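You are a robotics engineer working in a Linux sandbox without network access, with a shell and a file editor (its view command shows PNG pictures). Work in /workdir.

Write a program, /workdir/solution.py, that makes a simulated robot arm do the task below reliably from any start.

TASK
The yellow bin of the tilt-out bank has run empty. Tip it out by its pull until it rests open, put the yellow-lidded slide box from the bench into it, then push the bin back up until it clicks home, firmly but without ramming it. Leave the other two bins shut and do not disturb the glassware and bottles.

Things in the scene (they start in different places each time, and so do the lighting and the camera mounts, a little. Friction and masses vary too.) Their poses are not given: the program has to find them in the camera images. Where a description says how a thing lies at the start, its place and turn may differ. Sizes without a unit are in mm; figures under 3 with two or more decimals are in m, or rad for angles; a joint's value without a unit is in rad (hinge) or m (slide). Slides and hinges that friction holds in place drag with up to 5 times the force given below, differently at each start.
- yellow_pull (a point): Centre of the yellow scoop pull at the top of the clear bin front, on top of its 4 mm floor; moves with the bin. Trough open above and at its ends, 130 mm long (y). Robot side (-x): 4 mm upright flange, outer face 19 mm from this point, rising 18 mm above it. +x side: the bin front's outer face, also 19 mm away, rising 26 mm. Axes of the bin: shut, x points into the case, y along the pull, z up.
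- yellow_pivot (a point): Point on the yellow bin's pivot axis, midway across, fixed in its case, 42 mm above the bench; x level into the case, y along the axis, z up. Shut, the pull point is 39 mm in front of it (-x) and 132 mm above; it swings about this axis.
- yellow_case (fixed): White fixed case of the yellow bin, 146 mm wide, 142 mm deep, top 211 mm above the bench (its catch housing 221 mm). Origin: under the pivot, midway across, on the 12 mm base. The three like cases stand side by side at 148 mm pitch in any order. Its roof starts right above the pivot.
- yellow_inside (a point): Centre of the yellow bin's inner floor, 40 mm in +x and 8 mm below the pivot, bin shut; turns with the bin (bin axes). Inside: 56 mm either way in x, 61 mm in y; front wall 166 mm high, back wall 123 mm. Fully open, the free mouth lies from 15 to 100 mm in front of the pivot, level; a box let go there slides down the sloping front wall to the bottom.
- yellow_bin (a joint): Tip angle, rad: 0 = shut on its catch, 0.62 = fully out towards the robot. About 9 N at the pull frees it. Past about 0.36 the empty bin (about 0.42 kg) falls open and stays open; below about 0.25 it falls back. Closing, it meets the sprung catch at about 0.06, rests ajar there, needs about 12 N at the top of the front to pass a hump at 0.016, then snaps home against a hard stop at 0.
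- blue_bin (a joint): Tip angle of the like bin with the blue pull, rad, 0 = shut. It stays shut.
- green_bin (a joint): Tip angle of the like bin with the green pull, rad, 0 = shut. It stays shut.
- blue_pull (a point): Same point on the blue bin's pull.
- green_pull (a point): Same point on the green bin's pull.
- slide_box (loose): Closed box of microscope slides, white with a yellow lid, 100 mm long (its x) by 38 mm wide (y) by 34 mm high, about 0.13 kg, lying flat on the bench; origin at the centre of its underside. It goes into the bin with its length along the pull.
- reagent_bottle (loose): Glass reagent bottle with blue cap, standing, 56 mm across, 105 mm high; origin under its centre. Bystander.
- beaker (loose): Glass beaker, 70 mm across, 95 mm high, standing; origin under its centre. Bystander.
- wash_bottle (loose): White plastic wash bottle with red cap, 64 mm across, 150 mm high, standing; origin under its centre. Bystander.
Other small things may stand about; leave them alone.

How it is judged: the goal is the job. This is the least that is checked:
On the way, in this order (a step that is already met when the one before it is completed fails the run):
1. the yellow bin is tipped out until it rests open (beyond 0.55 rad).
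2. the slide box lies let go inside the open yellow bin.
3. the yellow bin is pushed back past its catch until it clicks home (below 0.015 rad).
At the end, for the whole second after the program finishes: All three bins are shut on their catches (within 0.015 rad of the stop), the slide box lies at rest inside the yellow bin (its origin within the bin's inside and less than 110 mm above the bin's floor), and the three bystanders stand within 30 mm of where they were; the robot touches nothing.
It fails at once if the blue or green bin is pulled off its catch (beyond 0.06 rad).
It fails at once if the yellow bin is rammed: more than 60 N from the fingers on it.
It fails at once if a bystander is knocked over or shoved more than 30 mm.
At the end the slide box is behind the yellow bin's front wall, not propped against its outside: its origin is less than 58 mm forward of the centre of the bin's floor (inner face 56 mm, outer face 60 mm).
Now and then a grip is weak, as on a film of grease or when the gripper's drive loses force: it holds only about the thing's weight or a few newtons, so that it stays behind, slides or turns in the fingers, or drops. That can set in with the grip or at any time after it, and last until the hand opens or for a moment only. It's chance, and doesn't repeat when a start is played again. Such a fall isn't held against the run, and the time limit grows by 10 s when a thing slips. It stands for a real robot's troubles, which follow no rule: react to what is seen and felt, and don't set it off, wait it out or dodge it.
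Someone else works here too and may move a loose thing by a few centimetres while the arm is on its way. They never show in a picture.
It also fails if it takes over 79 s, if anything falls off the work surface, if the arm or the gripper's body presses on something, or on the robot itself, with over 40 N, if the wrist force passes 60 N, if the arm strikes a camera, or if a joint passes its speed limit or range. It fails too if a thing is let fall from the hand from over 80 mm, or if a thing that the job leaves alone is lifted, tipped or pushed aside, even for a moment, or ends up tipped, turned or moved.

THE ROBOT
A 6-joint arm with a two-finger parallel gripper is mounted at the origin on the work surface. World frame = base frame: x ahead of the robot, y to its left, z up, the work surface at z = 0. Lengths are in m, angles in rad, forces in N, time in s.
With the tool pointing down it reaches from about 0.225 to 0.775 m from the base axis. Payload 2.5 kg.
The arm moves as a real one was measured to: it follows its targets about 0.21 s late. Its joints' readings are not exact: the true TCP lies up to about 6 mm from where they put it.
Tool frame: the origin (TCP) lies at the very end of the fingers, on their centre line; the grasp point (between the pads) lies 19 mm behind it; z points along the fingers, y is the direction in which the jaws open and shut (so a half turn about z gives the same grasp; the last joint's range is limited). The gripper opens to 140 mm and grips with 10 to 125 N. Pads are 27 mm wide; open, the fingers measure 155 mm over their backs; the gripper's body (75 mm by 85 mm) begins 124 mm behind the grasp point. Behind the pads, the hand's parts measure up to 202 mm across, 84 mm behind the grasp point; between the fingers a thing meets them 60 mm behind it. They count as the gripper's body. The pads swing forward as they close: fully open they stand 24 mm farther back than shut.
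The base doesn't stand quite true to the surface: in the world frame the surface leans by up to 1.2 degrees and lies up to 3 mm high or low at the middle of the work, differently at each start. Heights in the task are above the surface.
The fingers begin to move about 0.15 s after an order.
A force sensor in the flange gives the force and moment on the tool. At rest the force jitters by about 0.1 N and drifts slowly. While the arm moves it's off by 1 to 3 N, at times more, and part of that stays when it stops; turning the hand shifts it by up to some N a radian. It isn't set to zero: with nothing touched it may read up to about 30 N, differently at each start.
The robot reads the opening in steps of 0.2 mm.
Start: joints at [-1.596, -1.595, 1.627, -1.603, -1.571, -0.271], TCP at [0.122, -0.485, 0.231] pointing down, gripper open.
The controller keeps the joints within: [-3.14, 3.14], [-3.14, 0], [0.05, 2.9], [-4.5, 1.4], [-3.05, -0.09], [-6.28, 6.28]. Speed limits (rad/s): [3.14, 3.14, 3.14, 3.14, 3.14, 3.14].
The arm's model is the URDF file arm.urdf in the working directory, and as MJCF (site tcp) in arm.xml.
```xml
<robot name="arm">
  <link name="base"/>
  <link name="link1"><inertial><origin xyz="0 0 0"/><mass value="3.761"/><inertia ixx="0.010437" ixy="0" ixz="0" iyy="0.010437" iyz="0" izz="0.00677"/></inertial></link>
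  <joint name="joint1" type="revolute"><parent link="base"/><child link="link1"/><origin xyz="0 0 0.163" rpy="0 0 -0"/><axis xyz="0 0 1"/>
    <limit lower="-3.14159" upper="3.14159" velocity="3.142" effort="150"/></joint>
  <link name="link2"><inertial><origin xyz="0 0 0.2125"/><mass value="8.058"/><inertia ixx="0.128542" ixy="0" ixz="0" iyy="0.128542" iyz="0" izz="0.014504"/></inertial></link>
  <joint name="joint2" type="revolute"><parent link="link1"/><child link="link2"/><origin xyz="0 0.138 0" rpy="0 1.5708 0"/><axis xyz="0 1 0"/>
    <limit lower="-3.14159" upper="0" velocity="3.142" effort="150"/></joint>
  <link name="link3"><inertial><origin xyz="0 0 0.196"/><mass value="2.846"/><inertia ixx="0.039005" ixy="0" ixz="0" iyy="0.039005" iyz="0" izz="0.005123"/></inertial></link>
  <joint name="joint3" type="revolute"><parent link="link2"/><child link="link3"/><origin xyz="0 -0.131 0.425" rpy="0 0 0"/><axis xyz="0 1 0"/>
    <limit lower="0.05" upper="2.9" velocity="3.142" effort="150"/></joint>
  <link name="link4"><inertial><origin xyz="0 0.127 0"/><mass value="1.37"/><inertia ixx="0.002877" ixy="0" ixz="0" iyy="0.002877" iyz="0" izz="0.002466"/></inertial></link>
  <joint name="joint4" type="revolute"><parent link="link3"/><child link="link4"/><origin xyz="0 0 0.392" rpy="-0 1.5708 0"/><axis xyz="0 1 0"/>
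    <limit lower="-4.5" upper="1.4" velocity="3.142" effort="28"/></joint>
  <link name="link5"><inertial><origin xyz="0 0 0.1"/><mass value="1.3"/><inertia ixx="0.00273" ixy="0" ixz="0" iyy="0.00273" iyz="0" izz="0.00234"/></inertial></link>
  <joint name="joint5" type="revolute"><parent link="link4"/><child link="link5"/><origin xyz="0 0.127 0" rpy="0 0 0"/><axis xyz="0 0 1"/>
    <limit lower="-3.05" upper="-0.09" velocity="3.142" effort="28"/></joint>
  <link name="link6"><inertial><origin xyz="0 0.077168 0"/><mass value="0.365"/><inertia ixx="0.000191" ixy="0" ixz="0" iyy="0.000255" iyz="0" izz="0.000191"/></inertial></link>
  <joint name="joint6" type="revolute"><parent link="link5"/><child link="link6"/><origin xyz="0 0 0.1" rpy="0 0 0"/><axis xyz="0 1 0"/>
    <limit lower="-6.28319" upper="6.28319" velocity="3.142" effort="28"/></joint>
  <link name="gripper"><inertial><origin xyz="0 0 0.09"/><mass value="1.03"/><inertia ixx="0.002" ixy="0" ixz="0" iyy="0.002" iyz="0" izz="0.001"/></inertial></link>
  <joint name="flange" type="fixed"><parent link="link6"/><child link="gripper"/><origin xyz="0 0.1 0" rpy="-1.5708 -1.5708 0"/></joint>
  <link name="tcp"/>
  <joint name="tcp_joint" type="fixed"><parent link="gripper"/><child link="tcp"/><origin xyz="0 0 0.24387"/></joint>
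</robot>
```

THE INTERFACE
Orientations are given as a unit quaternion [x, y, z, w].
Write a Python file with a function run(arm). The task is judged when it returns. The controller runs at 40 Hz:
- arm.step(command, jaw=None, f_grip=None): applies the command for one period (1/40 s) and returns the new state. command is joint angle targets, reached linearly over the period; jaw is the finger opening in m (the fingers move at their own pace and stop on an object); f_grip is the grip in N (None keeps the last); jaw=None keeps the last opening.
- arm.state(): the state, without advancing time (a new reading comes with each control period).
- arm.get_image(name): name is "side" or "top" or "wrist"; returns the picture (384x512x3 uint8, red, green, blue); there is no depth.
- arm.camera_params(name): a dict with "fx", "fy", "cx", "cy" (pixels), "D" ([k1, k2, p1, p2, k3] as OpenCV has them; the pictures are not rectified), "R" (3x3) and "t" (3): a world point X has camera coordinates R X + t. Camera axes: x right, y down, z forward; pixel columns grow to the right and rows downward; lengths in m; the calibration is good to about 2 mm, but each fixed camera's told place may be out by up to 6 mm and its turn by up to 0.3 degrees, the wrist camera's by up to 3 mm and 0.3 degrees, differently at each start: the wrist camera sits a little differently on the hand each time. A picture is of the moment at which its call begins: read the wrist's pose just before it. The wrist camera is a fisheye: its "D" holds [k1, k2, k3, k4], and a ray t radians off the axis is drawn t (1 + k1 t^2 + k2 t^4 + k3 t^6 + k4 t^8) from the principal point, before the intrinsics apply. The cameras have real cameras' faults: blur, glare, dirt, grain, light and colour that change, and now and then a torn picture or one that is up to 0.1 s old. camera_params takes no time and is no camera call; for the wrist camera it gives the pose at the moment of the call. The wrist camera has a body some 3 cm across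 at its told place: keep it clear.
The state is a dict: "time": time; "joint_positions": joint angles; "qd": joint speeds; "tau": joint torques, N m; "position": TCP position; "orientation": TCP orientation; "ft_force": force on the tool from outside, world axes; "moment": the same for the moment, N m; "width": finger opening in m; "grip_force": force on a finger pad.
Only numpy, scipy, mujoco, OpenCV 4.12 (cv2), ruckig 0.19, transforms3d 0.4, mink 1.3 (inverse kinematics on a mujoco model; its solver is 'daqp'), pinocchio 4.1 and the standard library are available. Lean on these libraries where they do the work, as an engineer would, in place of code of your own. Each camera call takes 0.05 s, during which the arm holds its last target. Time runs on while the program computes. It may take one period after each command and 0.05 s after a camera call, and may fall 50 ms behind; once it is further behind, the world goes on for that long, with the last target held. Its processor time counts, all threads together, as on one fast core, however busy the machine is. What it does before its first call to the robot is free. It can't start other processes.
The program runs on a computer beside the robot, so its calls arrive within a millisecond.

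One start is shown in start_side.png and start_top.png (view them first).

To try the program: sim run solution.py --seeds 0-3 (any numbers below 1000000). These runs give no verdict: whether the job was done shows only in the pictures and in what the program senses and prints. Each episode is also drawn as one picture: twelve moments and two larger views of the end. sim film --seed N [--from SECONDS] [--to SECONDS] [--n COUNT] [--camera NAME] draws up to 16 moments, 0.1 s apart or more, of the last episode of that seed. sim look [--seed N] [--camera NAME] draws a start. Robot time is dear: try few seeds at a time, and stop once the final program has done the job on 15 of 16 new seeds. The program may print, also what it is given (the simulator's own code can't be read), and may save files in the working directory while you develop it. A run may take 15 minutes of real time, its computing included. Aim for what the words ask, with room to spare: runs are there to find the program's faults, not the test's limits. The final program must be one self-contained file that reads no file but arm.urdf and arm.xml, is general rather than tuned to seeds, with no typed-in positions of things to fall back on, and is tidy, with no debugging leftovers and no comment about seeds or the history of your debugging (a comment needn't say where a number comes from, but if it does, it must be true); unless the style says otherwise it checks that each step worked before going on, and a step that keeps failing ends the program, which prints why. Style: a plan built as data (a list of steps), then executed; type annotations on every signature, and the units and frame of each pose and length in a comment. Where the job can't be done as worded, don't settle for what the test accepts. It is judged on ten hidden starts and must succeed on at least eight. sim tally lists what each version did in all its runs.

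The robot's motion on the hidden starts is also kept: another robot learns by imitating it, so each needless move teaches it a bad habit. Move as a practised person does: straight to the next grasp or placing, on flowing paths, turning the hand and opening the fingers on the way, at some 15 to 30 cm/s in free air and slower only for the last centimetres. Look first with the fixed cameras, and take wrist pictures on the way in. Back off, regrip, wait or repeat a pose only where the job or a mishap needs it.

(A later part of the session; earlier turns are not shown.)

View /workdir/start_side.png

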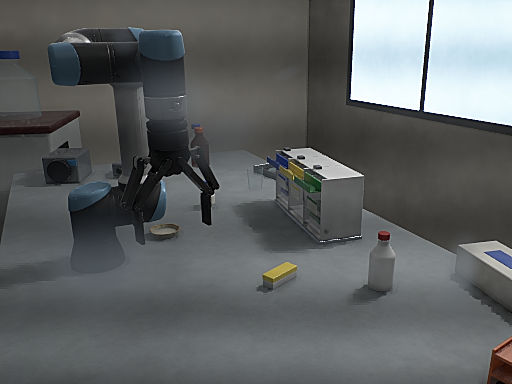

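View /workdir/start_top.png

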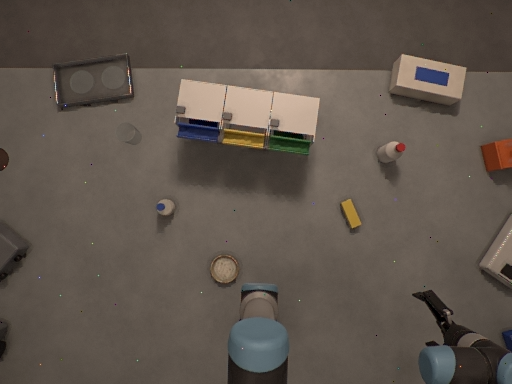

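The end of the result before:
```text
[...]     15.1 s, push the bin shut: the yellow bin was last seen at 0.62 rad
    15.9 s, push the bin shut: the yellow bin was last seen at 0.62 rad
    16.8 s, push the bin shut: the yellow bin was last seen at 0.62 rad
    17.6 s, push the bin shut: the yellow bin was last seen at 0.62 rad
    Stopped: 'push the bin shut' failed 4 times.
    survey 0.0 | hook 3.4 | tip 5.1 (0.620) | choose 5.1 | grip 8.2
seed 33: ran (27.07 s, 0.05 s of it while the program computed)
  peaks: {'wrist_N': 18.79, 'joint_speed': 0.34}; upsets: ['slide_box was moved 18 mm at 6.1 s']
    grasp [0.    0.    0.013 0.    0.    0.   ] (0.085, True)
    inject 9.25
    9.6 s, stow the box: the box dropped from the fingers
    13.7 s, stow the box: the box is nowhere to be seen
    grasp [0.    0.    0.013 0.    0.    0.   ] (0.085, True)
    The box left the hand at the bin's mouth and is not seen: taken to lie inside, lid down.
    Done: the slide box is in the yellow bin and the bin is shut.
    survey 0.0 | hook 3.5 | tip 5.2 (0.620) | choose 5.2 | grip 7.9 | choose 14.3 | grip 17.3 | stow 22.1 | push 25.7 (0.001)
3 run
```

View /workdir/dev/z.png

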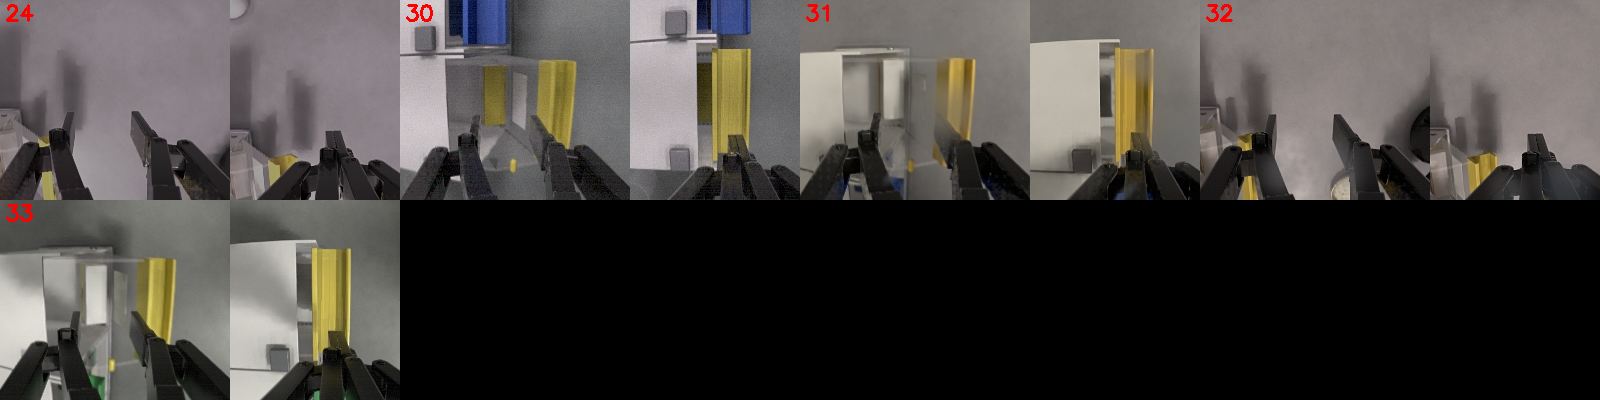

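```bash
cd /workdir; sed -i 's/opening!=.1/opening!=.085/' dev/rec_tail.py; python - <<'E'
import pickle,numpy as np,cv2
R=[]
for k,t in((24,10.7),(32,10.3),(33,9.6)):
    log,pics,info=pickle.load(open(f'dev/rec/s{k}.pkl','rb'))
    P=[p for p in pics if p[3]['time']>t]
    R.append(np.hstack([P[i][1] for i in(1,4,5,7)]))
cv2.imwrite('dev/z.png',np.vstack(R)[...,::-1])
E
```

View /workdir/dev/z.png

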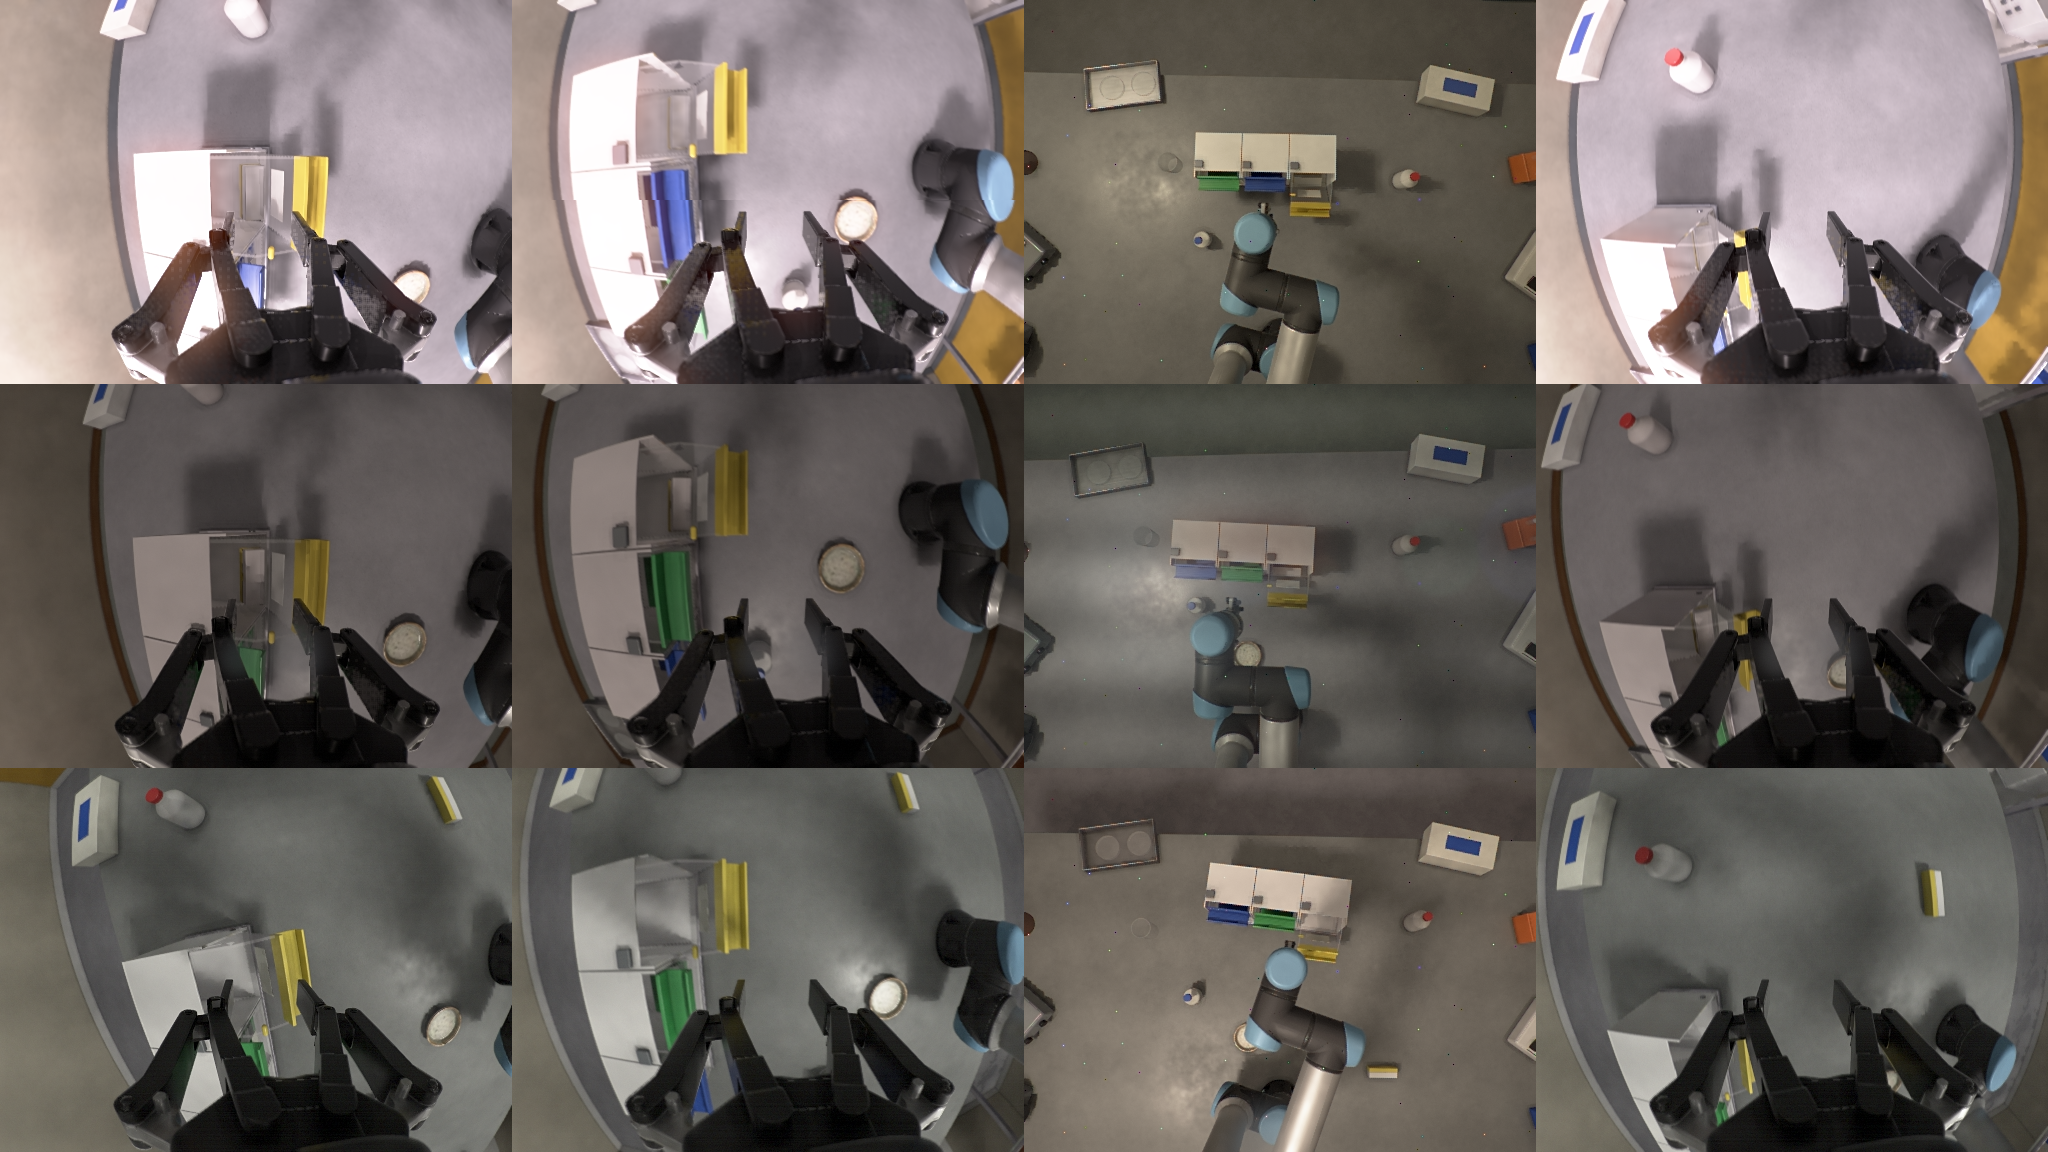

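```bash
cd /workdir; PYTHONPATH=dev python - <<'E'
from ed import Ed
with Ed() as e:
    e.rep('below, 0.28,','below, 0.45,')
    e.span('    def flowing','            self.tick()','''    def flowing(self, route: Sequence[Waypoint] = (), spare: float = 0.0) -> Iterator[None]:
        """Play a route, yielding each period, while the next can still flow on with spare time (s)."""
        if route:
            self.path.extend(route)
        while self.path.run_left() > PERIOD + spare:
''')
    e.rep('LOOK_INTERVAL = ','LOOK_TIME = 0.1  # s by which the path moves on during a picture\nLOOK_INTERVAL = ')
    e.rep('self.path.run_left() < 3 * PERIOD','self.path.run_left() < LOOK_TIME')
    e.span('        for _ in robot.guarded(robot.flowing([*route[:-1]','        self.expect_tip(RESTS','''        route[-1] = route[-1]._replace(ease=0.3)
        robot.play(robot.guarded(robot.flowing(route, LOOK_TIME), 30.0))
''')
    e.span('        self.expect_tip(self.tip - 0.1','        if self.tip > 3','''        above = self.at_pull(ABOVE_FRONT, 0.18, 0.3, self.tip)
        robot.play(robot.guarded(robot.flowing([above], LOOK_TIME)))
        self.expect_tip(self.tip - 0.1, self.tip + 0.1)
        route = [self.at_pull(BEFORE_FRONT, 0.12, 0.2, self.tip)]
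''')
    e.rep('''        self.lift()
        self.expect_tip(-0.1''','''        self.lift()
        self.robot.play(self.robot.arriving([self.at_pull(OVER_BIN, 0.2, 0.3)]))
        self.expect_tip(-0.1''')
    e.rep('# Off the catch,','OVER_BIN = (-0.1, 0.21)  # from here the pull is in sight at every tip angle\n# Off the catch,')
    e.rep('f"the yellow bin was last seen at {self.tip:.2f} rad"','f"the bin is not seen between {low:.2f} and {high:.2f} rad (last at {self.tip:.2f})"')
    e.rep('import itertools\n','import itertools\nfrom functools import partial\nfrom operator import itemgetter\n')
    e.rep('lambda found: found[0]','itemgetter(0)');e.rep('lambda fit: fit[1]','itemgetter(1)');e.rep('lambda spot: distance(spot, self.box.frame)','partial(distance, self.box.frame)')
    e.rep('''    def at_pull(''','''    def bin_not_open(self) -> bool:
        """Whether the bin has yet to be tipped open."""
        return self.tip < RESTS_OPEN

    def box_outside(self) -> bool:
        """Whether the box has yet to go into the bin."""
        return not self.stowed

    def box_hemmed_in(self) -> bool:
        """Whether the box must be moved before it can be taken in the way that the bin needs."""
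        return not self.stowed and not self.grasp.fits_bin

    def at_pull(''')
    e.span('    needed: Callable','def run(','''    needed: Optional[Callable[[Job], bool]] = None  # the step is skipped if this says no


PLAN = [
    Step("survey", Job.survey, None, "survey"),
    Step("hook the pull", Job.hook_pull, Job.lift, "hook the pull", Job.bin_not_open),
    Step("tip the bin open", Job.tip_open, Job.review_bin, "hook the pull", Job.bin_not_open),
    Step("choose a grasp", Job.choose_grasp, Job.review_box, "choose a grasp", Job.box_outside),
    Step("draw the box out", Job.draw_out, Job.review_box, "choose a grasp", Job.box_hemmed_in),
    Step("grip the box", Job.grip_box, Job.review_box, "choose a grasp", Job.box_outside),
    Step("stow the box", Job.stow_box, Job.review_box, "choose a grasp", Job.box_outside),
    Step("push the bin shut", Job.push_shut, Job.review_bin, "push the bin shut"),
]
TRIES = 5  # mishaps in one step that end the program


''')
E
sed -n '/- choosing grasps/,$p' solution.py; awk 'length>105{print FILENAME": "FNR": "length}' solution.py
```

```bash
cd /workdir; cat > dev/injoff.py <<'E'
_go=grasp_options;_n=[0.036,-0.015]
def grasp_options():
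    return ([Grasp(pose(y=_n.pop(0),z=GRASP_HEIGHT),.085,True)] if _n else [])+_go()
E
python dev/go.py 34 dev/injoff.py|grep -v drawn; python dev/go.py 32,33 dev/inj0.065.py| grep -v drawn; python dev/ends.py 34 32 33
```

View /workdir/dev/z.png

```text
# ---------------------------------------------------------------- choosing grasps and routes

GRIP_FORCE = 25.0  # N
GRASP_HEIGHT = 0.013  # m, TCP above the bench when gripping the box
MARGIN = 0.012  # m of clearance sought round the hand and the box


class Grasp(NamedTuple):
    """A way to take the box."""
    hand: Array  # pose of the hand in the box frame
    opening: float  # m, of the jaws on the way in
    fits_bin: bool  # whether the box can go into the bin held so


def grasp_options() -> list[Grasp]:
    """Grasps from the plainest on: across the box's middle, then those that only draw it out."""
    def grasp(turn: float, lean: float, along: float, opening: float, fits_bin: bool) -> Grasp:
        """Turn and lean in rad, place along the box and opening in m; box frame."""
        height = GRASP_HEIGHT + 0.008 * abs(lean)
        return Grasp(pose(y=along, z=height, rz=turn) @ pose(rx=lean), opening, fits_bin)

    options = [grasp(0.0, 0.0, 0.0, 0.085, True)]
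    options += [grasp(turn, lean, 0.0, 0.066, True) for turn in (0, np.pi) for lean in (0, 0.25, -0.25)]
    for lean in (0.0, 0.3, -0.3, 0.6, -0.6):
        options += [grasp(0.0, lean, along, 0.066, False) for along in (0.03, -0.03)]
        options += [grasp(turn, lean, 0.0, 0.126, False) for turn in (np.pi / 2, -np.pi / 2)]
    return options + [grasp(np.pi, lean, 0.03, 0.066, False) for lean in (0.3, 0.6)]


def outline_points(blocks: Sequence[Block]) -> Array:
    """Corners of blocks and points along their edges; m, parent frame."""
    return np.vstack([points for part in blocks for points in (part.corners(), part.edges(0.04)[0])])


def clearance(hands: Sequence[Array], points: Array, obstacles: Sequence[Block]) -> float:
    """Least gap (m) from points (hand frame), over hand poses (world), to obstacles (world)."""
    swept = np.vstack([to_parent(hand, points) for hand in hands])
    swept = swept[swept[:, 2] < max(part.corners()[:, 2].max() for part in obstacles) + 2 * MARGIN]
    return min(float(part.gap(swept).min(initial=1.0)) for part in obstacles)


def clearest(start: Array, routes: Iterable[list[Waypoint]], carried: Sequence[Block],
             obstacles: Sequence[Block]) -> list[Waypoint]:
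    """The first route from start (world) that keeps blocks (hand frame) clear, else the roomiest."""
    points = outline_points(carried)
    best_gap, best = -np.inf, []
    for route in routes:
        path = Path(start)
        path.extend(route)
        lagging, hands = path.origin, []
        for time in np.arange(0.1, path.arrival + 0.4, 0.07):
            lagging = (lagging + path.at(time)) / 2  # the arm trails its targets and cuts corners
            hands.append(hand_at(lagging))
        gap = clearance(hands, points, obstacles)
        if gap >= min(1.5 * MARGIN, clearance([start, route[-1].hand], points, obstacles) - 0.002):
            return route
        if gap > best_gap:
            best_gap, best = gap, route
    return best


# ---------------------------------------------------------------- the job

# Places of the fingertips, (x, z) in m, bank frame. The shut fingers work in the pull's trough.
HOOK_Y = 0.032  # m, bank frame: off centre, so that the wrist camera sees both ends of the pull
OVER_PULL, TROUGH_RIM, IN_TROUGH = (-0.040, 0.225), (-0.038, 0.170), (-0.038, 0.139)
OVER_BIN = (-0.1, 0.21)  # from here the pull is in sight at every tip angle
# Off the catch, along the trough's arc and out of it; each place with the speed towards it, m/s.
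SWING_OPEN = (((-0.058, 0.135), 0.045), ((-0.076, 0.125), 0.12), ((-0.095, 0.111), 0.12),
              ((-0.110, 0.098), 0.1), ((-0.121, 0.089), 0.05), ((-0.122, 0.097), 0.06),
              ((-0.130, 0.175), 0.18))
# For pushing, the hand leans with the bin; upright, it would lock on the front's edge by friction.
# These places turn with the bin: (x, z) in m, bin frame.
ABOVE_FRONT, BEFORE_FRONT, ON_FRONT = (-0.040, 0.2), (-0.037, 0.142), (-0.0275, 0.143)
RESTS_OPEN = 0.55  # rad, tip angle beyond which the bin counts as open
CATCH = 0.06  # rad, tip angle at which the closing bin meets its catch
LEAN = 0.45  # rad, the hand's lean towards the robot at the fully open bin
# The hand with the box in the bin's mouth, leaning with the front wall, and above; bank frame.
RELEASE = pose(x=-0.037, z=0.090, ry=-0.32)
OVER_MOUTH = RELEASE @ pose(x=-0.005, z=0.12)
LIFT_OFF = 0.4  # s until the lift has undone the push with which the closing fingers load the bench
SEATED_FORCE = 7.0  # N against the hard stop, after the click, that ends the push
PUSH_LIMIT = 24.0  # N, well over the catch's hump and well under ramming


class Job:
    """What is known of the scene, and the actions that the plan is made of."""

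    bank: Bank
    box: Box
    bottles: list[Block]  # world frame
    grasp: Grasp

    def __init__(self, robot: Robot) -> None:
        self.robot = robot
        self.tip = 0.0  # rad, the yellow bin's angle when last seen
        self.stowed = False  # whether the box is in the bin

    def bin_not_open(self) -> bool:
        """Whether the bin has yet to be tipped open."""
        return self.tip < RESTS_OPEN

    def box_outside(self) -> bool:
        """Whether the box has yet to go into the bin."""
        return not self.stowed

    def box_hemmed_in(self) -> bool:
        """Whether the box must be moved before it can be taken in the way that the bin needs."""
        return not self.stowed and not self.grasp.fits_bin

    def at_pull(self, place: Span, speed: float, ease: float = 0.2, tip: float = 0.0) -> Waypoint:
        """Waypoint with the fingertips at (x, z), m, in the frame of a bin tipped by tip (rad)."""
        fingers = pose(place[0], HOOK_Y, place[1], ry=tip * (1 - LEAN / BIN_OPEN))
        return Waypoint(self.bank.frame @ pose(ry=-tip) @ fingers, speed, ease)

    def obstacles(self) -> list[Block]:
        """What the hand must keep clear of; world frame."""
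        return self.bank.solids(self.tip) + self.bottles

    def expect_tip(self, low: float, high: float) -> None:
        """Check in wrist pictures that the yellow bin's angle lies between two bounds (rad)."""
        for guesses in ([(low + high) / 2], *[(0.0, 0.06, 0.2, 0.34, 0.48, BIN_OPEN)] * 6):
            view = self.robot.look()
            fits = [fit_outline(view, self.bank.frame @ pose(ry=-guess), pull_shape("yellow"),
                                (0, 0.002, 0.002, 0, 0.06, 0.01)) for guess in guesses]
            frame, support = max(fits, key=itemgetter(1))
            if support > 0.6:
                self.tip = float(np.arcsin(frame[2, 0]))
                if low < self.tip < high:
                    return
        raise Mishap(f"the bin is not seen between {low:.2f} and {high:.2f} rad (last at {self.tip:.2f})")

    def survey(self) -> None:
        """Find the bank, the box and the bottles from above."""
        view = self.robot.look("top")
        bank = find_bank(view)
        if bank is None:
            raise Mishap("no bank of bins in the top picture")
        anywhere = pose(x=0.4, rz=heading(bank.frame))  # m, world frame: mid reach
        box = find_box(view, anywhere, 0.5, bank.yellow_bin(0.0), [LID])
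        if box is None:
            raise Mishap("no slide box in the top picture")
        self.bank, self.box, self.bottles = bank, box, find_bottles(view, bank)

    def hook_pull(self) -> None:
        """Dip the shut fingers into the yellow pull's trough."""
        def locate(view: View, guess: Array) -> Optional[Array]:
            """World pose of the bank in a wrist picture."""
            frame, support = fit_outline(view, guess, self.bank.pulls(self.tip),
                                         (0.01, 0.01, 0.008, 0, 0, 0.03))
            return frame if support > 0.6 else None

        robot = self.robot
        robot.jaw = 0.0
        route = [self.at_pull(place, speed, ease, self.tip) for place, speed, ease in
                 ((OVER_PULL, CRUISE, 0.5), (TROUGH_RIM, 0.12, 0.2), (IN_TROUGH, 0.07, 0.2))]
        for frame in robot.home_in(route, self.bank.frame, locate):
            self.bank = self.bank._replace(frame=frame)

    def tip_open(self) -> None:
        """Draw the bin off its catch, lower it onto its stop and lift the fingers out."""
        robot = self.robot
        fingers_x = to_local(self.bank.frame, robot.path.goal[:3])[0]
        route = [self.at_pull(place, speed) for place, speed in SWING_OPEN if place[0] < fingers_x]
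        route[-1] = route[-1]._replace(ease=0.3)
        robot.play(robot.guarded(robot.flowing(route, LOOK_TIME), 30.0))
        self.expect_tip(RESTS_OPEN, BIN_OPEN + 0.07)
        self.tip = BIN_OPEN

    def choose_grasp(self) -> None:
        """Pick the plainest grasp that leaves the hand room, or else the roomiest."""
        if abs(heading(np.linalg.inv(self.bank.frame) @ self.box.frame)) > np.pi / 2:
            self.box = self.box._replace(frame=self.box.frame @ pose(rz=np.pi))
        if not REACH[0] < np.linalg.norm(self.box.frame[:2, 3]) < REACH[1]:
            raise Mishap("the box lies out of reach")
        best_gap = 0.004
        for grasp in grasp_options():
            if abs(heading(self.box.frame @ grasp.hand)) < 2.7 and self.room(grasp) > best_gap:
                best_gap, self.grasp = self.room(grasp), grasp
                if best_gap >= MARGIN:
                    return
        if best_gap == 0.004:
            raise Mishap("the box lies where the hand has no room")

    def room(self, grasp: Grasp) -> float:
        """Clearance (m) of the open hand at a grasp and just above it."""
        hands = [self.box.frame @ grasp.hand @ pose(z=back) for back in (0.0, 0.015, 0.03, 0.045)]
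        return clearance(hands, outline_points(PALM + finger_shape(grasp.opening)), self.obstacles())

    def ways_up(self) -> Iterator[list[Waypoint]]:
        """Waypoints leading from the grasp up towards the bin, the most direct first."""
        hand = self.box.frame @ self.grasp.hand
        for standoff, rise in itertools.product((0.0, 0.05, 0.1), (0.15, 0.2, 0.25)):  # m
            back = -standoff * self.bank.frame[:3, 0]
            yield [Waypoint(pose(*back) @ hand @ pose(z=rise), CRUISE, 0.5)]

    def grip_box(self) -> None:
        """Go to the box, following it if it is moved, and close the fingers on it."""
        def locate(view: View, guess: Array) -> Optional[Array]:
            """World pose of the box in a wrist picture."""
            box = find_box(view, guess, 0.07, self.obstacles())
            if box is None:
                return None
            self.box = self.box._replace(top=box.top)
            return box.frame

        robot, grasp = self.robot, self.grasp
        robot.jaw = grasp.opening
        width = np.ptp(to_local(grasp.hand, BOX_BODY.corners())[:, 0])  # m of box between the jaws
        start = hand_at(robot.path.goal)
        above = Waypoint(self.box.frame @ grasp.hand @ pose(z=0.04), 0.18, 0.2)
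        down = Waypoint(self.box.frame @ grasp.hand @ pose(z=-pad_setback(width)), 0.1, 0.25)
        ways = itertools.chain([[]] if distance(start, above.hand) < 0.06 else [], self.ways_up())
        route = clearest(start, ([*way, above, down] for way in ways),
                         PALM + finger_shape(grasp.opening), self.obstacles())
        planned = self.box.frame
        for frame in robot.home_in(route, planned, locate):
            self.box = self.box._replace(frame=frame)
            if distance(frame, planned) > 0.005 and self.room(grasp) < 0.004:
                robot.path = Path(robot.hand())
                raise Mishap("the box has moved out of reach of this grasp")
        robot.play(robot.guarded(robot.arriving(), 10.0))
        robot.jaw = 0.0
        for _ in robot.waiting(0.9):
            if robot.state["grip_force"] > GRIP_FORCE / 2:
                break
        if abs(robot.state["width"] - width) > 0.008 or robot.state["grip_force"] <= GRIP_FORCE / 2:
            raise Mishap("the fingers have no firm hold of the box")

    def let_go(self, opening: float) -> None:
        """Open the jaws to an opening (m), and wait until they are off the box."""
        robot = self.robot
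        robot.jaw, held = opening, robot.state["width"]
        for _ in robot.waiting(0.6):
            if robot.state["width"] > min(opening - 0.002, held + 0.012):
                break

    def draw_out(self) -> None:
        """Move a box that is hemmed in by the bank to where it can be taken across its middle."""
        robot = self.robot
        self.grip_box()
        points = outline_points(PALM + finger_shape(0.1))
        spots = [pose(*(-back * self.bank.frame[:3, 0] + aside * self.bank.frame[:3, 1])) @ self.box.frame
                 for back in np.arange(0, 0.17, 0.02) for aside in np.arange(-0.12, 0.13, 0.03)]
        spots = sorted((spot for spot in spots if np.linalg.norm(spot[:2, 3]) > 0.37),
                       key=partial(distance, self.box.frame))
        spot = next((spot for spot in spots if clearance([spot @ pose(z=z) for z in (0.01, 0.03)], points,
                                                         self.obstacles()) > 2 * MARGIN), None)
        if spot is None:
            raise Mishap("no free place to draw the box to")
        hands = [pose(z=lift) @ frame @ self.grasp.hand
                 for lift, frame in ((0.012, self.box.frame), (0.012, spot), (0.003, spot))]
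        route = [Waypoint(hand, speed, 0.25) for hand, speed in zip(hands, (0.08, 0.15, 0.03))]
        robot.play(self.holding(robot.arriving(route), LIFT_OFF))
        self.let_go(self.grasp.opening)
        self.box = self.box._replace(frame=spot)
        robot.play(robot.flowing([Waypoint(hands[-1] @ pose(z=0.07), 0.2, 0.3)]))
        self.choose_grasp()
        if not self.grasp.fits_bin:
            raise Mishap("the box is still hemmed in")

    def stow_box(self) -> None:
        """Carry the box over the bin, watching the grip, lower it into the mouth and let go."""
        robot, hand = self.robot, self.box.frame @ self.grasp.hand
        held = np.linalg.inv(self.grasp.hand)  # pose of the box in the hand frame
        lean = pose(z=-GRASP_HEIGHT) @ self.grasp.hand  # the hand, from an upright one on the box
        over_mouth = Waypoint(self.bank.frame @ OVER_MOUTH @ lean)
        route = clearest(hand, ([Waypoint(pose(z=0.025) @ hand, 0.15, 0.25), *way, over_mouth]
                                for way in self.ways_up()),
                         PALM + finger_shape(0.04) + placed(held, [BOX_BODY]), self.obstacles())
        aside = sag = 0.0  # m by which the box has shifted along the pull, and down, in the fingers
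        for _ in self.holding(robot.flowing(route), LIFT_OFF):
            if robot.look_due() and robot.state["time"] - robot.last_look > 0.3:
                view = robot.look()
                seen, support = fit_outline(view, robot.hand() @ held, [self.box.top],
                                            (0.002, 0.006, 0.006, 0.2, 0, 0.02))
                if support > 0.75:
                    held = np.linalg.inv(robot.hand()) @ seen
                    corners = to_parent(lean @ held, BOX_BODY.corners())
                    aside = (corners[:, 1].min() + corners[:, 1].max()) / 2
                    sag = max(-GRASP_HEIGHT - corners[:, 2].min(), 0.0)
            if sag > 0.025 or abs(aside) > 0.03:
                self.put_back(route[1], sag)
                raise Mishap("the box slipped in the fingers")
        release = self.bank.frame @ RELEASE @ pose(y=-aside, z=max(sag - 0.006, 0.0))
        route = [Waypoint(release @ pose(z=back) @ lean, speed, 0.25)
                 for back, speed in ((0.075, 0.13), (0.025, 0.13), (0.0, 0.06))]
        robot.play(self.holding(robot.arriving(route)))
        self.let_go(robot.state["width"] + 0.015)
        robot.play(robot.guarded(robot.flowing([Waypoint(release @ pose(z=0.09) @ lean, 0.2, 0.3)])))
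        robot.path.extend([self.at_pull(ABOVE_FRONT, 0.18, 0.3, self.tip)])
        robot.play(robot.guarded(robot.waiting(0.15)))
        if not self.seek_box(["wrist", "wrist"], release):
            self.infer_stowed()
        if not self.stowed:
            raise Mishap("the box lies on the bench")

    def holding(self, motion: Iterator[None], after: float = 0.0) -> Iterator[None]:
        """Guard a motion after a time (s), and stop with a Mishap if the box leaves the fingers."""
        width = self.robot.state["width"]
        for _ in self.robot.guarded(motion, 12.0, after):
            if self.robot.state["width"] < width - 0.008:
                self.robot.halt()
                raise Mishap("the box dropped from the fingers")
            yield

    def put_back(self, above: Waypoint, sag: float) -> None:
        """Lower a box that hangs too low by sag (m) to where it was taken from."""
        robot, hand = self.robot, self.box.frame @ self.grasp.hand
        robot.halt()
        route = [Waypoint(pose(z=sag + lift) @ hand, speed, 0.25)
                 for lift, speed in ((0.03, 0.2), (0.004, 0.06))]
        if distance(hand_at(robot.path.goal), hand) > distance(above.hand, hand):
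            route.insert(0, above)
        robot.play(self.holding(robot.arriving(route)))

    def box_in_bin(self, view: View) -> bool:
        """Whether the box's lid shows at the bottom of the open bin."""
        bottom = block((-0.016, 0.05), (-0.055, 0.055), (-0.008, 0.04))  # m, bin frame
        region = np.zeros(view.brightness.shape, np.uint8)
        view.paint(region, placed(self.bank.frame @ pose(ry=-self.tip), [bottom])[0], 1)
        yellow = view.purity("yellow", self.bank.yellow_bin(self.tip)[1:])[region > 0]
        return np.sum(yellow > 0.5) > 0.1 * len(yellow)

    def push_shut(self) -> None:
        """Push the top of the bin's front up and over the catch, until the hard stop is felt."""
        robot = self.robot
        robot.jaw = 0.0
        above = self.at_pull(ABOVE_FRONT, 0.18, 0.3, self.tip)
        robot.play(robot.guarded(robot.flowing([above], LOOK_TIME)))
        self.expect_tip(self.tip - 0.1, self.tip + 0.1)
        route = [self.at_pull(BEFORE_FRONT, 0.12, 0.2, self.tip)]
        if self.tip > 3 * CATCH:
            angles = np.linspace(self.tip - 0.04, CATCH + 0.02, 5)
            route += [self.at_pull(ON_FRONT, speed, 0.2, angle)
                      for angle, speed in zip(angles, (0.05, 0.1, 0.12, 0.12, 0.08))]
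        robot.play(robot.guarded(robot.flowing(route)))
        zero, inward = robot.force(16), self.bank.frame[:3, 0]
        past_home = (ON_FRONT[0] + 0.012, ON_FRONT[1])
        hump, clicked = 0.0, False
        for _ in robot.arriving([self.at_pull(past_home, 0.02)]):
            push = (zero - robot.force()) @ inward
            hump = max(hump, push)
            clicked = clicked or (hump > SEATED_FORCE and push < hump / 2)
            if push > (SEATED_FORCE if clicked else PUSH_LIMIT):
                break
        robot.path = Path(robot.hand())
        robot.play(robot.arriving([Waypoint(robot.hand() @ pose(x=-0.009, z=0.002), 0.06, 0.2),
                                   Waypoint(robot.hand() @ pose(x=-0.012, z=0.06), 0.18, 0.3)]))
        self.expect_tip(-CATCH / 2, CATCH / 2)

    def lift(self, height: float = 0.25) -> None:
        """Draw the hand back until the TCP is at a height (m, world), by default above the bank."""
        hand = hand_at(self.robot.path.goal)
        rise = max(height - hand[2, 3], 0.0)
        self.robot.play(self.robot.arriving([Waypoint(hand @ pose(z=rise / hand[2, 2]), 0.2)]))

    def review_bin(self) -> None:
        """Lift the hand off the bin and see at what angle that stands."""
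        self.lift()
        self.robot.play(self.robot.arriving([self.at_pull(OVER_BIN, 0.2, 0.3)]))
        self.expect_tip(-0.1, BIN_OPEN + 0.1)

    def seek_box(self, cameras: Sequence[str], hand: Array) -> bool:
        """Look for the box in the bin, and on the bench under a hand pose (world); say if it is found."""
        below = pose(*hand[:2, 3], self.box.frame[2, 3])
        for name in cameras:
            view = self.robot.look(name)
            self.stowed = name == "wrist" and self.box_in_bin(view)
            box = self.box if self.stowed else find_box(view, below, 0.45, self.obstacles())
            if box is not None:
                self.box = box._replace(frame=pose(z=below[2, 3] - box.frame[2, 3]) @ box.frame)
                return True
        return False

    def infer_stowed(self) -> None:
        """Count as stowed a box that left the hand at the bin's mouth and shows nowhere."""
        print("The box left the hand at the bin's mouth and is not seen: taken to lie inside, lid down.")
        self.stowed = True

    def review_box(self) -> None:
        """Open the hand and find the box again, moving only as far as that needs."""
        robot, lost_at = self.robot, self.robot.hand()
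        x, y, z = to_local(self.bank.frame, lost_at[:3, 3])
        self.let_go(max(robot.state["width"] + 0.012, 0.055))
        self.lift(0.06)
        if self.seek_box(["wrist"], lost_at):
            return
        self.lift()
        lookouts = [[Waypoint(self.bank.frame @ pose(-0.18, y + aside, 0.21))] for aside in (0.15, -0.12)]
        for route in ([], *lookouts):
            robot.play(robot.arriving(route))
            if self.seek_box(["wrist", "top", "wrist"], lost_at):
                return
        if x < -0.09 or abs(y) > 0.02 or z < 0.06:
            raise Mishap("the box is nowhere to be seen")
        self.infer_stowed()


class Step(NamedTuple):
    """One step of the plan. Its action checks its own outcome and raises a Mishap if that is bad."""
    name: str
    action: Callable[[Job], None]
    recovery: Optional[Callable[[Job], None]]  # run after a mishap
    resume: str  # name of the step to go on from after a mishap
    needed: Optional[Callable[[Job], bool]] = None  # the step is skipped if this says no


PLAN = [
    Step("survey", Job.survey, None, "survey"),
    Step("hook the pull", Job.hook_pull, Job.lift, "hook the pull", Job.bin_not_open),
    Step("tip the bin open", Job.tip_open, Job.review_bin, "hook the pull", Job.bin_not_open),
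    Step("choose a grasp", Job.choose_grasp, Job.review_box, "choose a grasp", Job.box_outside),
    Step("draw the box out", Job.draw_out, Job.review_box, "choose a grasp", Job.box_hemmed_in),
    Step("grip the box", Job.grip_box, Job.review_box, "choose a grasp", Job.box_outside),
    Step("stow the box", Job.stow_box, Job.review_box, "choose a grasp", Job.box_outside),
    Step("push the bin shut", Job.push_shut, Job.review_bin, "push the bin shut"),
]
TRIES = 5  # mishaps in one step that end the program


def run(arm: Any) -> None:
    """Carry out the plan; a step that keeps failing ends it."""
    job = Job(Robot(arm))
    names = [step.name for step in PLAN]
    failures = dict.fromkeys(names, 0)
    index, recovering = 0, False
    while index < len(PLAN):
        step = PLAN[index]
        try:
            if recovering:
                if step.recovery:
                    step.recovery(job)
                index, recovering = names.index(step.resume), False
            else:
                if step.needed(job):
                    step.action(job)
                index += 1
        except Mishap as mishap:
            failures[step.name] += 1
            recovering = True
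            print(f"{job.robot.state['time']:.1f} s, {step.name}: {mishap}")
            if failures[step.name] == TRIES:
                print(f"Stopped: '{step.name}' failed {TRIES} times.")
                return
    print("Done: the slide box is in the yellow bin and the bin is shut.")
solution.py: 771: 106
solution.py: 883: 106
solution.py: 887: 106
solution.py: 1005: 106
solution.py: 1030: 106
```

```text
seed 34: stopped at 0.00 s: the program stopped with an error, or used up its computing time (0.0 s)
  peaks: {'wrist_N': 0.0, 'joint_speed': 0.0}
    Traceback (most recent call last):
      File "/workdir/dev/recorded.py", line 1109, in run
        try:_run(r)
            ~~~~^^^
      File "/workdir/dev/recorded.py", line 1076, in run
        if step.needed(job):
           ~~~~~~~~~~~^^^^^
    TypeError: 'NoneType' object is not callable
    
1 run
seed 32: stopped at 0.00 s: the program stopped with an error, or used up its computing time (0.0 s)
  peaks: {'wrist_N': 0.0, 'joint_speed': 0.0}
    Traceback (most recent call last):
      File "/workdir/dev/recorded.py", line 1109, in run
        try:_run(r)
            ~~~~^^^
      File "/workdir/dev/recorded.py", line 1076, in run
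        if step.needed(job):
           ~~~~~~~~~~~^^^^^
    TypeError: 'NoneType' object is not callable
    
seed 33: stopped at 0.00 s: the program stopped with an error, or used up its computing time (0.0 s)
  peaks: {'wrist_N': 0.0, 'joint_speed': 0.0}
    Traceback (most recent call last):
      File "/workdir/dev/recorded.py", line 1109, in run
        try:_run(r)
            ~~~~^^^
      File "/workdir/dev/recorded.py", line 1076, in run
        if step.needed(job):
           ~~~~~~~~~~~^^^^^
    TypeError: 'NoneType' object is not callable
    
2 run
Traceback (most recent call last):
  File "/workdir/dev/ends.py", line 6, in <module>
    im=np.hstack([a[0][1][100:300,160:390],a[-1][1][80:280,160:330]])[...,::-1].astype(float);im=np.clip(im*110/im.mean(),0,255).astype(np.uint8).copy();cv2.putText(im,k,(5,20),0,.7,(0,0,255),2);I.append(im)
                  ~^^^
IndexError: list index out of range
```

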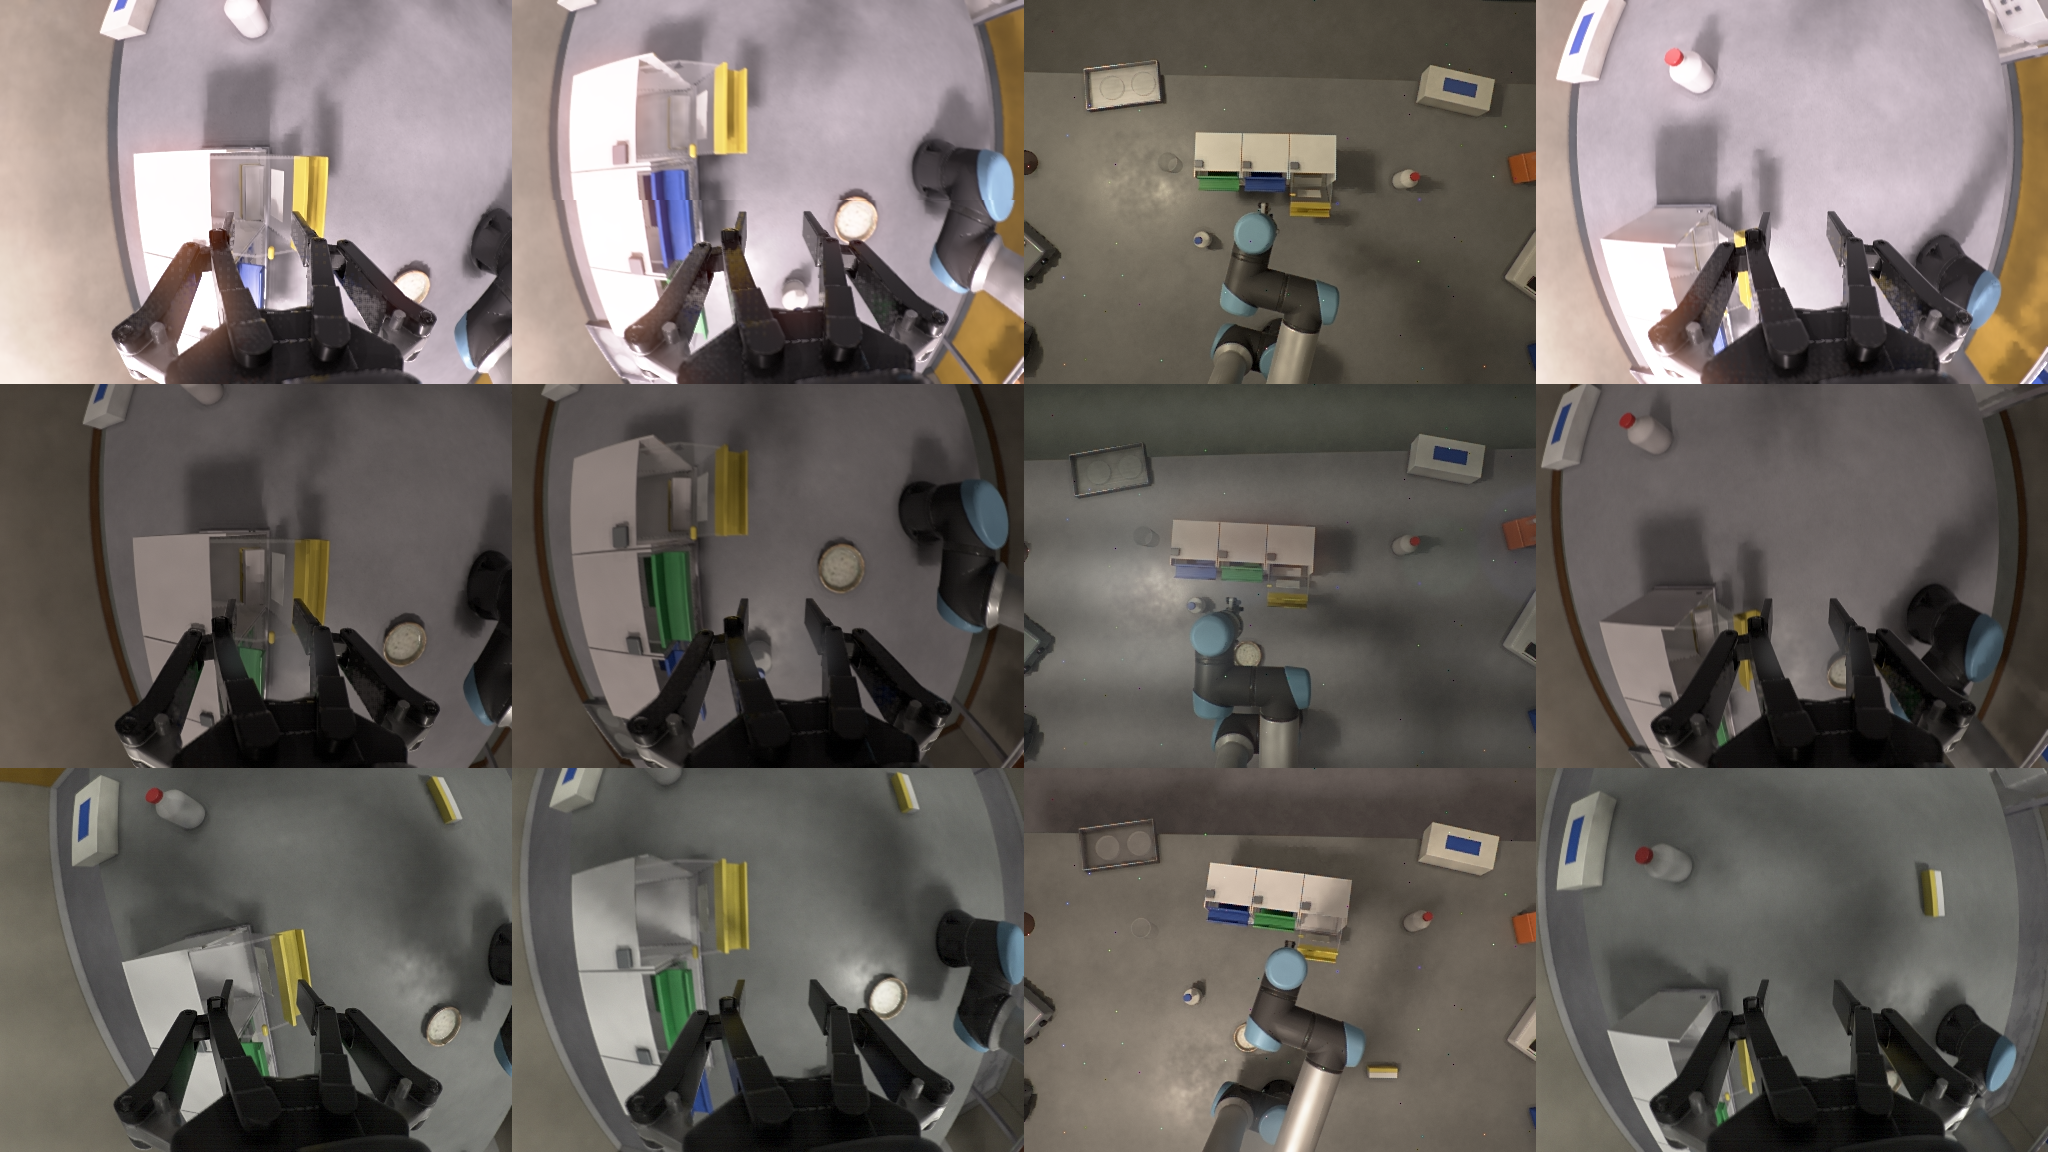

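```bash
cd /workdir; PYTHONPATH=dev python - <<'E'
from ed import Ed
with Ed() as e:
    e.rep('if step.needed(job):','if step.needed is None or step.needed(job):')
    e.rep('''        aside = sag = 0.0  # m by which the box has shifted along the pull, and down, in the fingers
''','''        aside = self.sag = 0.0  # m by which the box has shifted lengthways, and down, in the fingers
''')
    e.rep('''                    sag = max(''','''                    self.sag = max(''')
    e.rep('''            if sag > 0.025 or abs(aside) > 0.03:
                self.put_back(route[1], sag)
''','''            if self.sag > 0.025 or abs(aside) > 0.025:
''')
    e.rep('max(sag - 0.006','max(self.sag - 0.006')
    e.rep('''        self.stowed = False  #''','''        self.sag = 0.0  # m by which the held box hangs lower than it was gripped
        self.stowed = False  #''')
    e.span('    def put_back','    def box_in_bin','')
    e.rep('''    def review_box(self)''','''    def put_back(self) -> None:
        """Set the box, if it is still held, down where it was taken from; then find it again."""
        robot = self.robot
        if robot.jaw == 0.0 and robot.state["width"] > 0.03:
            robot.halt()
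            start, hand = hand_at(robot.path.goal), self.box.frame @ self.grasp.hand
            down = [Waypoint(pose(z=self.sag + lift) @ hand, speed, 0.25)
                    for lift, speed in ((0.025, 0.2), (0.005, 0.05))]
            out_of_mouth = [Waypoint(start @ pose(z=0.13), 0.2)]
            routes = [[*out, *way, *down] for out in ([], out_of_mouth) for way in self.ways_up()]
            if distance(start, hand) < 0.15:
                routes.insert(0, down)
            route = clearest(start, routes, self.laden_hand(), self.obstacles())
            robot.play(self.holding(robot.arriving(route), LIFT_OFF))
        self.review_box()

    def review_box(self)''')
    e.rep('PALM + finger_shape(0.04) + placed(held, [BOX_BODY]), self','self.laden_hand(), self')
    e.rep('''    def stow_box(''','''    def laden_hand(self) -> list[Block]:
        """The hand with the box in it; m, hand frame."""
        return PALM + finger_shape(0.04) + placed(np.linalg.inv(self.grasp.hand), [BOX_BODY])

    def stow_box(''')
    e.rep('Job.stow_box, Job.review_box','Job.stow_box, Job.put_back')
    e.span('        self.lift(0.06)','        for route in ([], *look','''        if z < 0.06:
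            self.lift(0.06)
            if self.seek_box(["wrist"], lost_at) and not self.stowed:
                return
        self.lift()
        lookouts = [[Waypoint(self.bank.frame @ pose(-0.18, y + aside, 0.21))]  # m, bank frame
                    for aside in (0.15, -0.12)]
''')
    e.rep('''        self.robot.play(self.robot.arriving([Waypoint(hand @ pose(z=rise / hand[2, 2]), 0.2)]))''','''        motion = self.robot.arriving([Waypoint(hand @ pose(z=rise / hand[2, 2]), 0.2)])
        self.robot.play(self.robot.guarded(motion, after=LIFT_OFF))''')
    e.span('LIFT_OFF = ','SEATED_FORCE =','LIFT_OFF = 0.4  # s that a hand pressing on something needs to come free of it\n')
    e.span('    def draw_out','        hands = [pose(z=lift)','''    def free_spot(self) -> Array:
        """The nearest world pose for the box that is clear of the bank and not close to the base."""
        points, axes = outline_points(PALM + finger_shape(0.1)), self.bank.frame[:3, :2]
        shifts = itertools.product(np.arange(0, -0.17, -0.02), np.arange(-0.12, 0.13, 0.03))  # m, bank
        spots = [pose(*axes @ shift) @ self.box.frame for shift in shifts]
        for spot in sorted(spots, key=partial(distance, self.box.frame)):
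            hands = [spot @ pose(z=height) for height in (0.01, 0.03)]
            if np.hypot(*spot[:2, 3]) > 0.37 and clearance(hands, points, self.obstacles()) > 2 * MARGIN:
                return spot
        raise Mishap("no free place to draw the box to")

    def draw_out(self) -> None:
        """Move a box that is hemmed in by the bank to where it can be taken across its middle."""
        robot = self.robot
        self.grip_box()
        spot = self.free_spot()
''')
    e.rep('MARGIN = 0.012  # m of clearance sought round the hand and the box','MARGIN = 0.012  # m of clearance sought round the hand and the box\nLEAST_MARGIN = 0.004  # m of clearance below which a grasp is not tried')
    e.rep('best_gap = 0.004','best_gap = LEAST_MARGIN');e.rep('best_gap == 0.004','best_gap == LEAST_MARGIN');e.rep('self.room(grasp) < 0.004','self.room(grasp) < LEAST_MARGIN')
    e.rep('leaning with the front wall, and above; bank frame.','leaning to clear the roof, and above; m, rad, bank frame.')
    e.rep('f"the bin is not seen between {low:.2f} and {high:.2f} rad (last at {self.tip:.2f})"','f"bin not seen between {low:.2f} and {high:.2f} rad (last at {self.tip:.2f})"')
E
python -B -c "import solution" && python dev/go.py 34 dev/injoff.py|grep -v drawn
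```

```text
seed 34: ran (17.7 s, 0.05 s of it while the program computed)
  peaks: {'wrist_N': 16.62, 'joint_speed': 0.43}
    Done: the slide box is in the yellow bin and the bin is shut.
    survey 0.0 | hook 3.5 | tip 5.3 (0.620) | choose 5.3 | grip 8.4 | stow 12.8 | push 16.4 (0.001)
1 run
```

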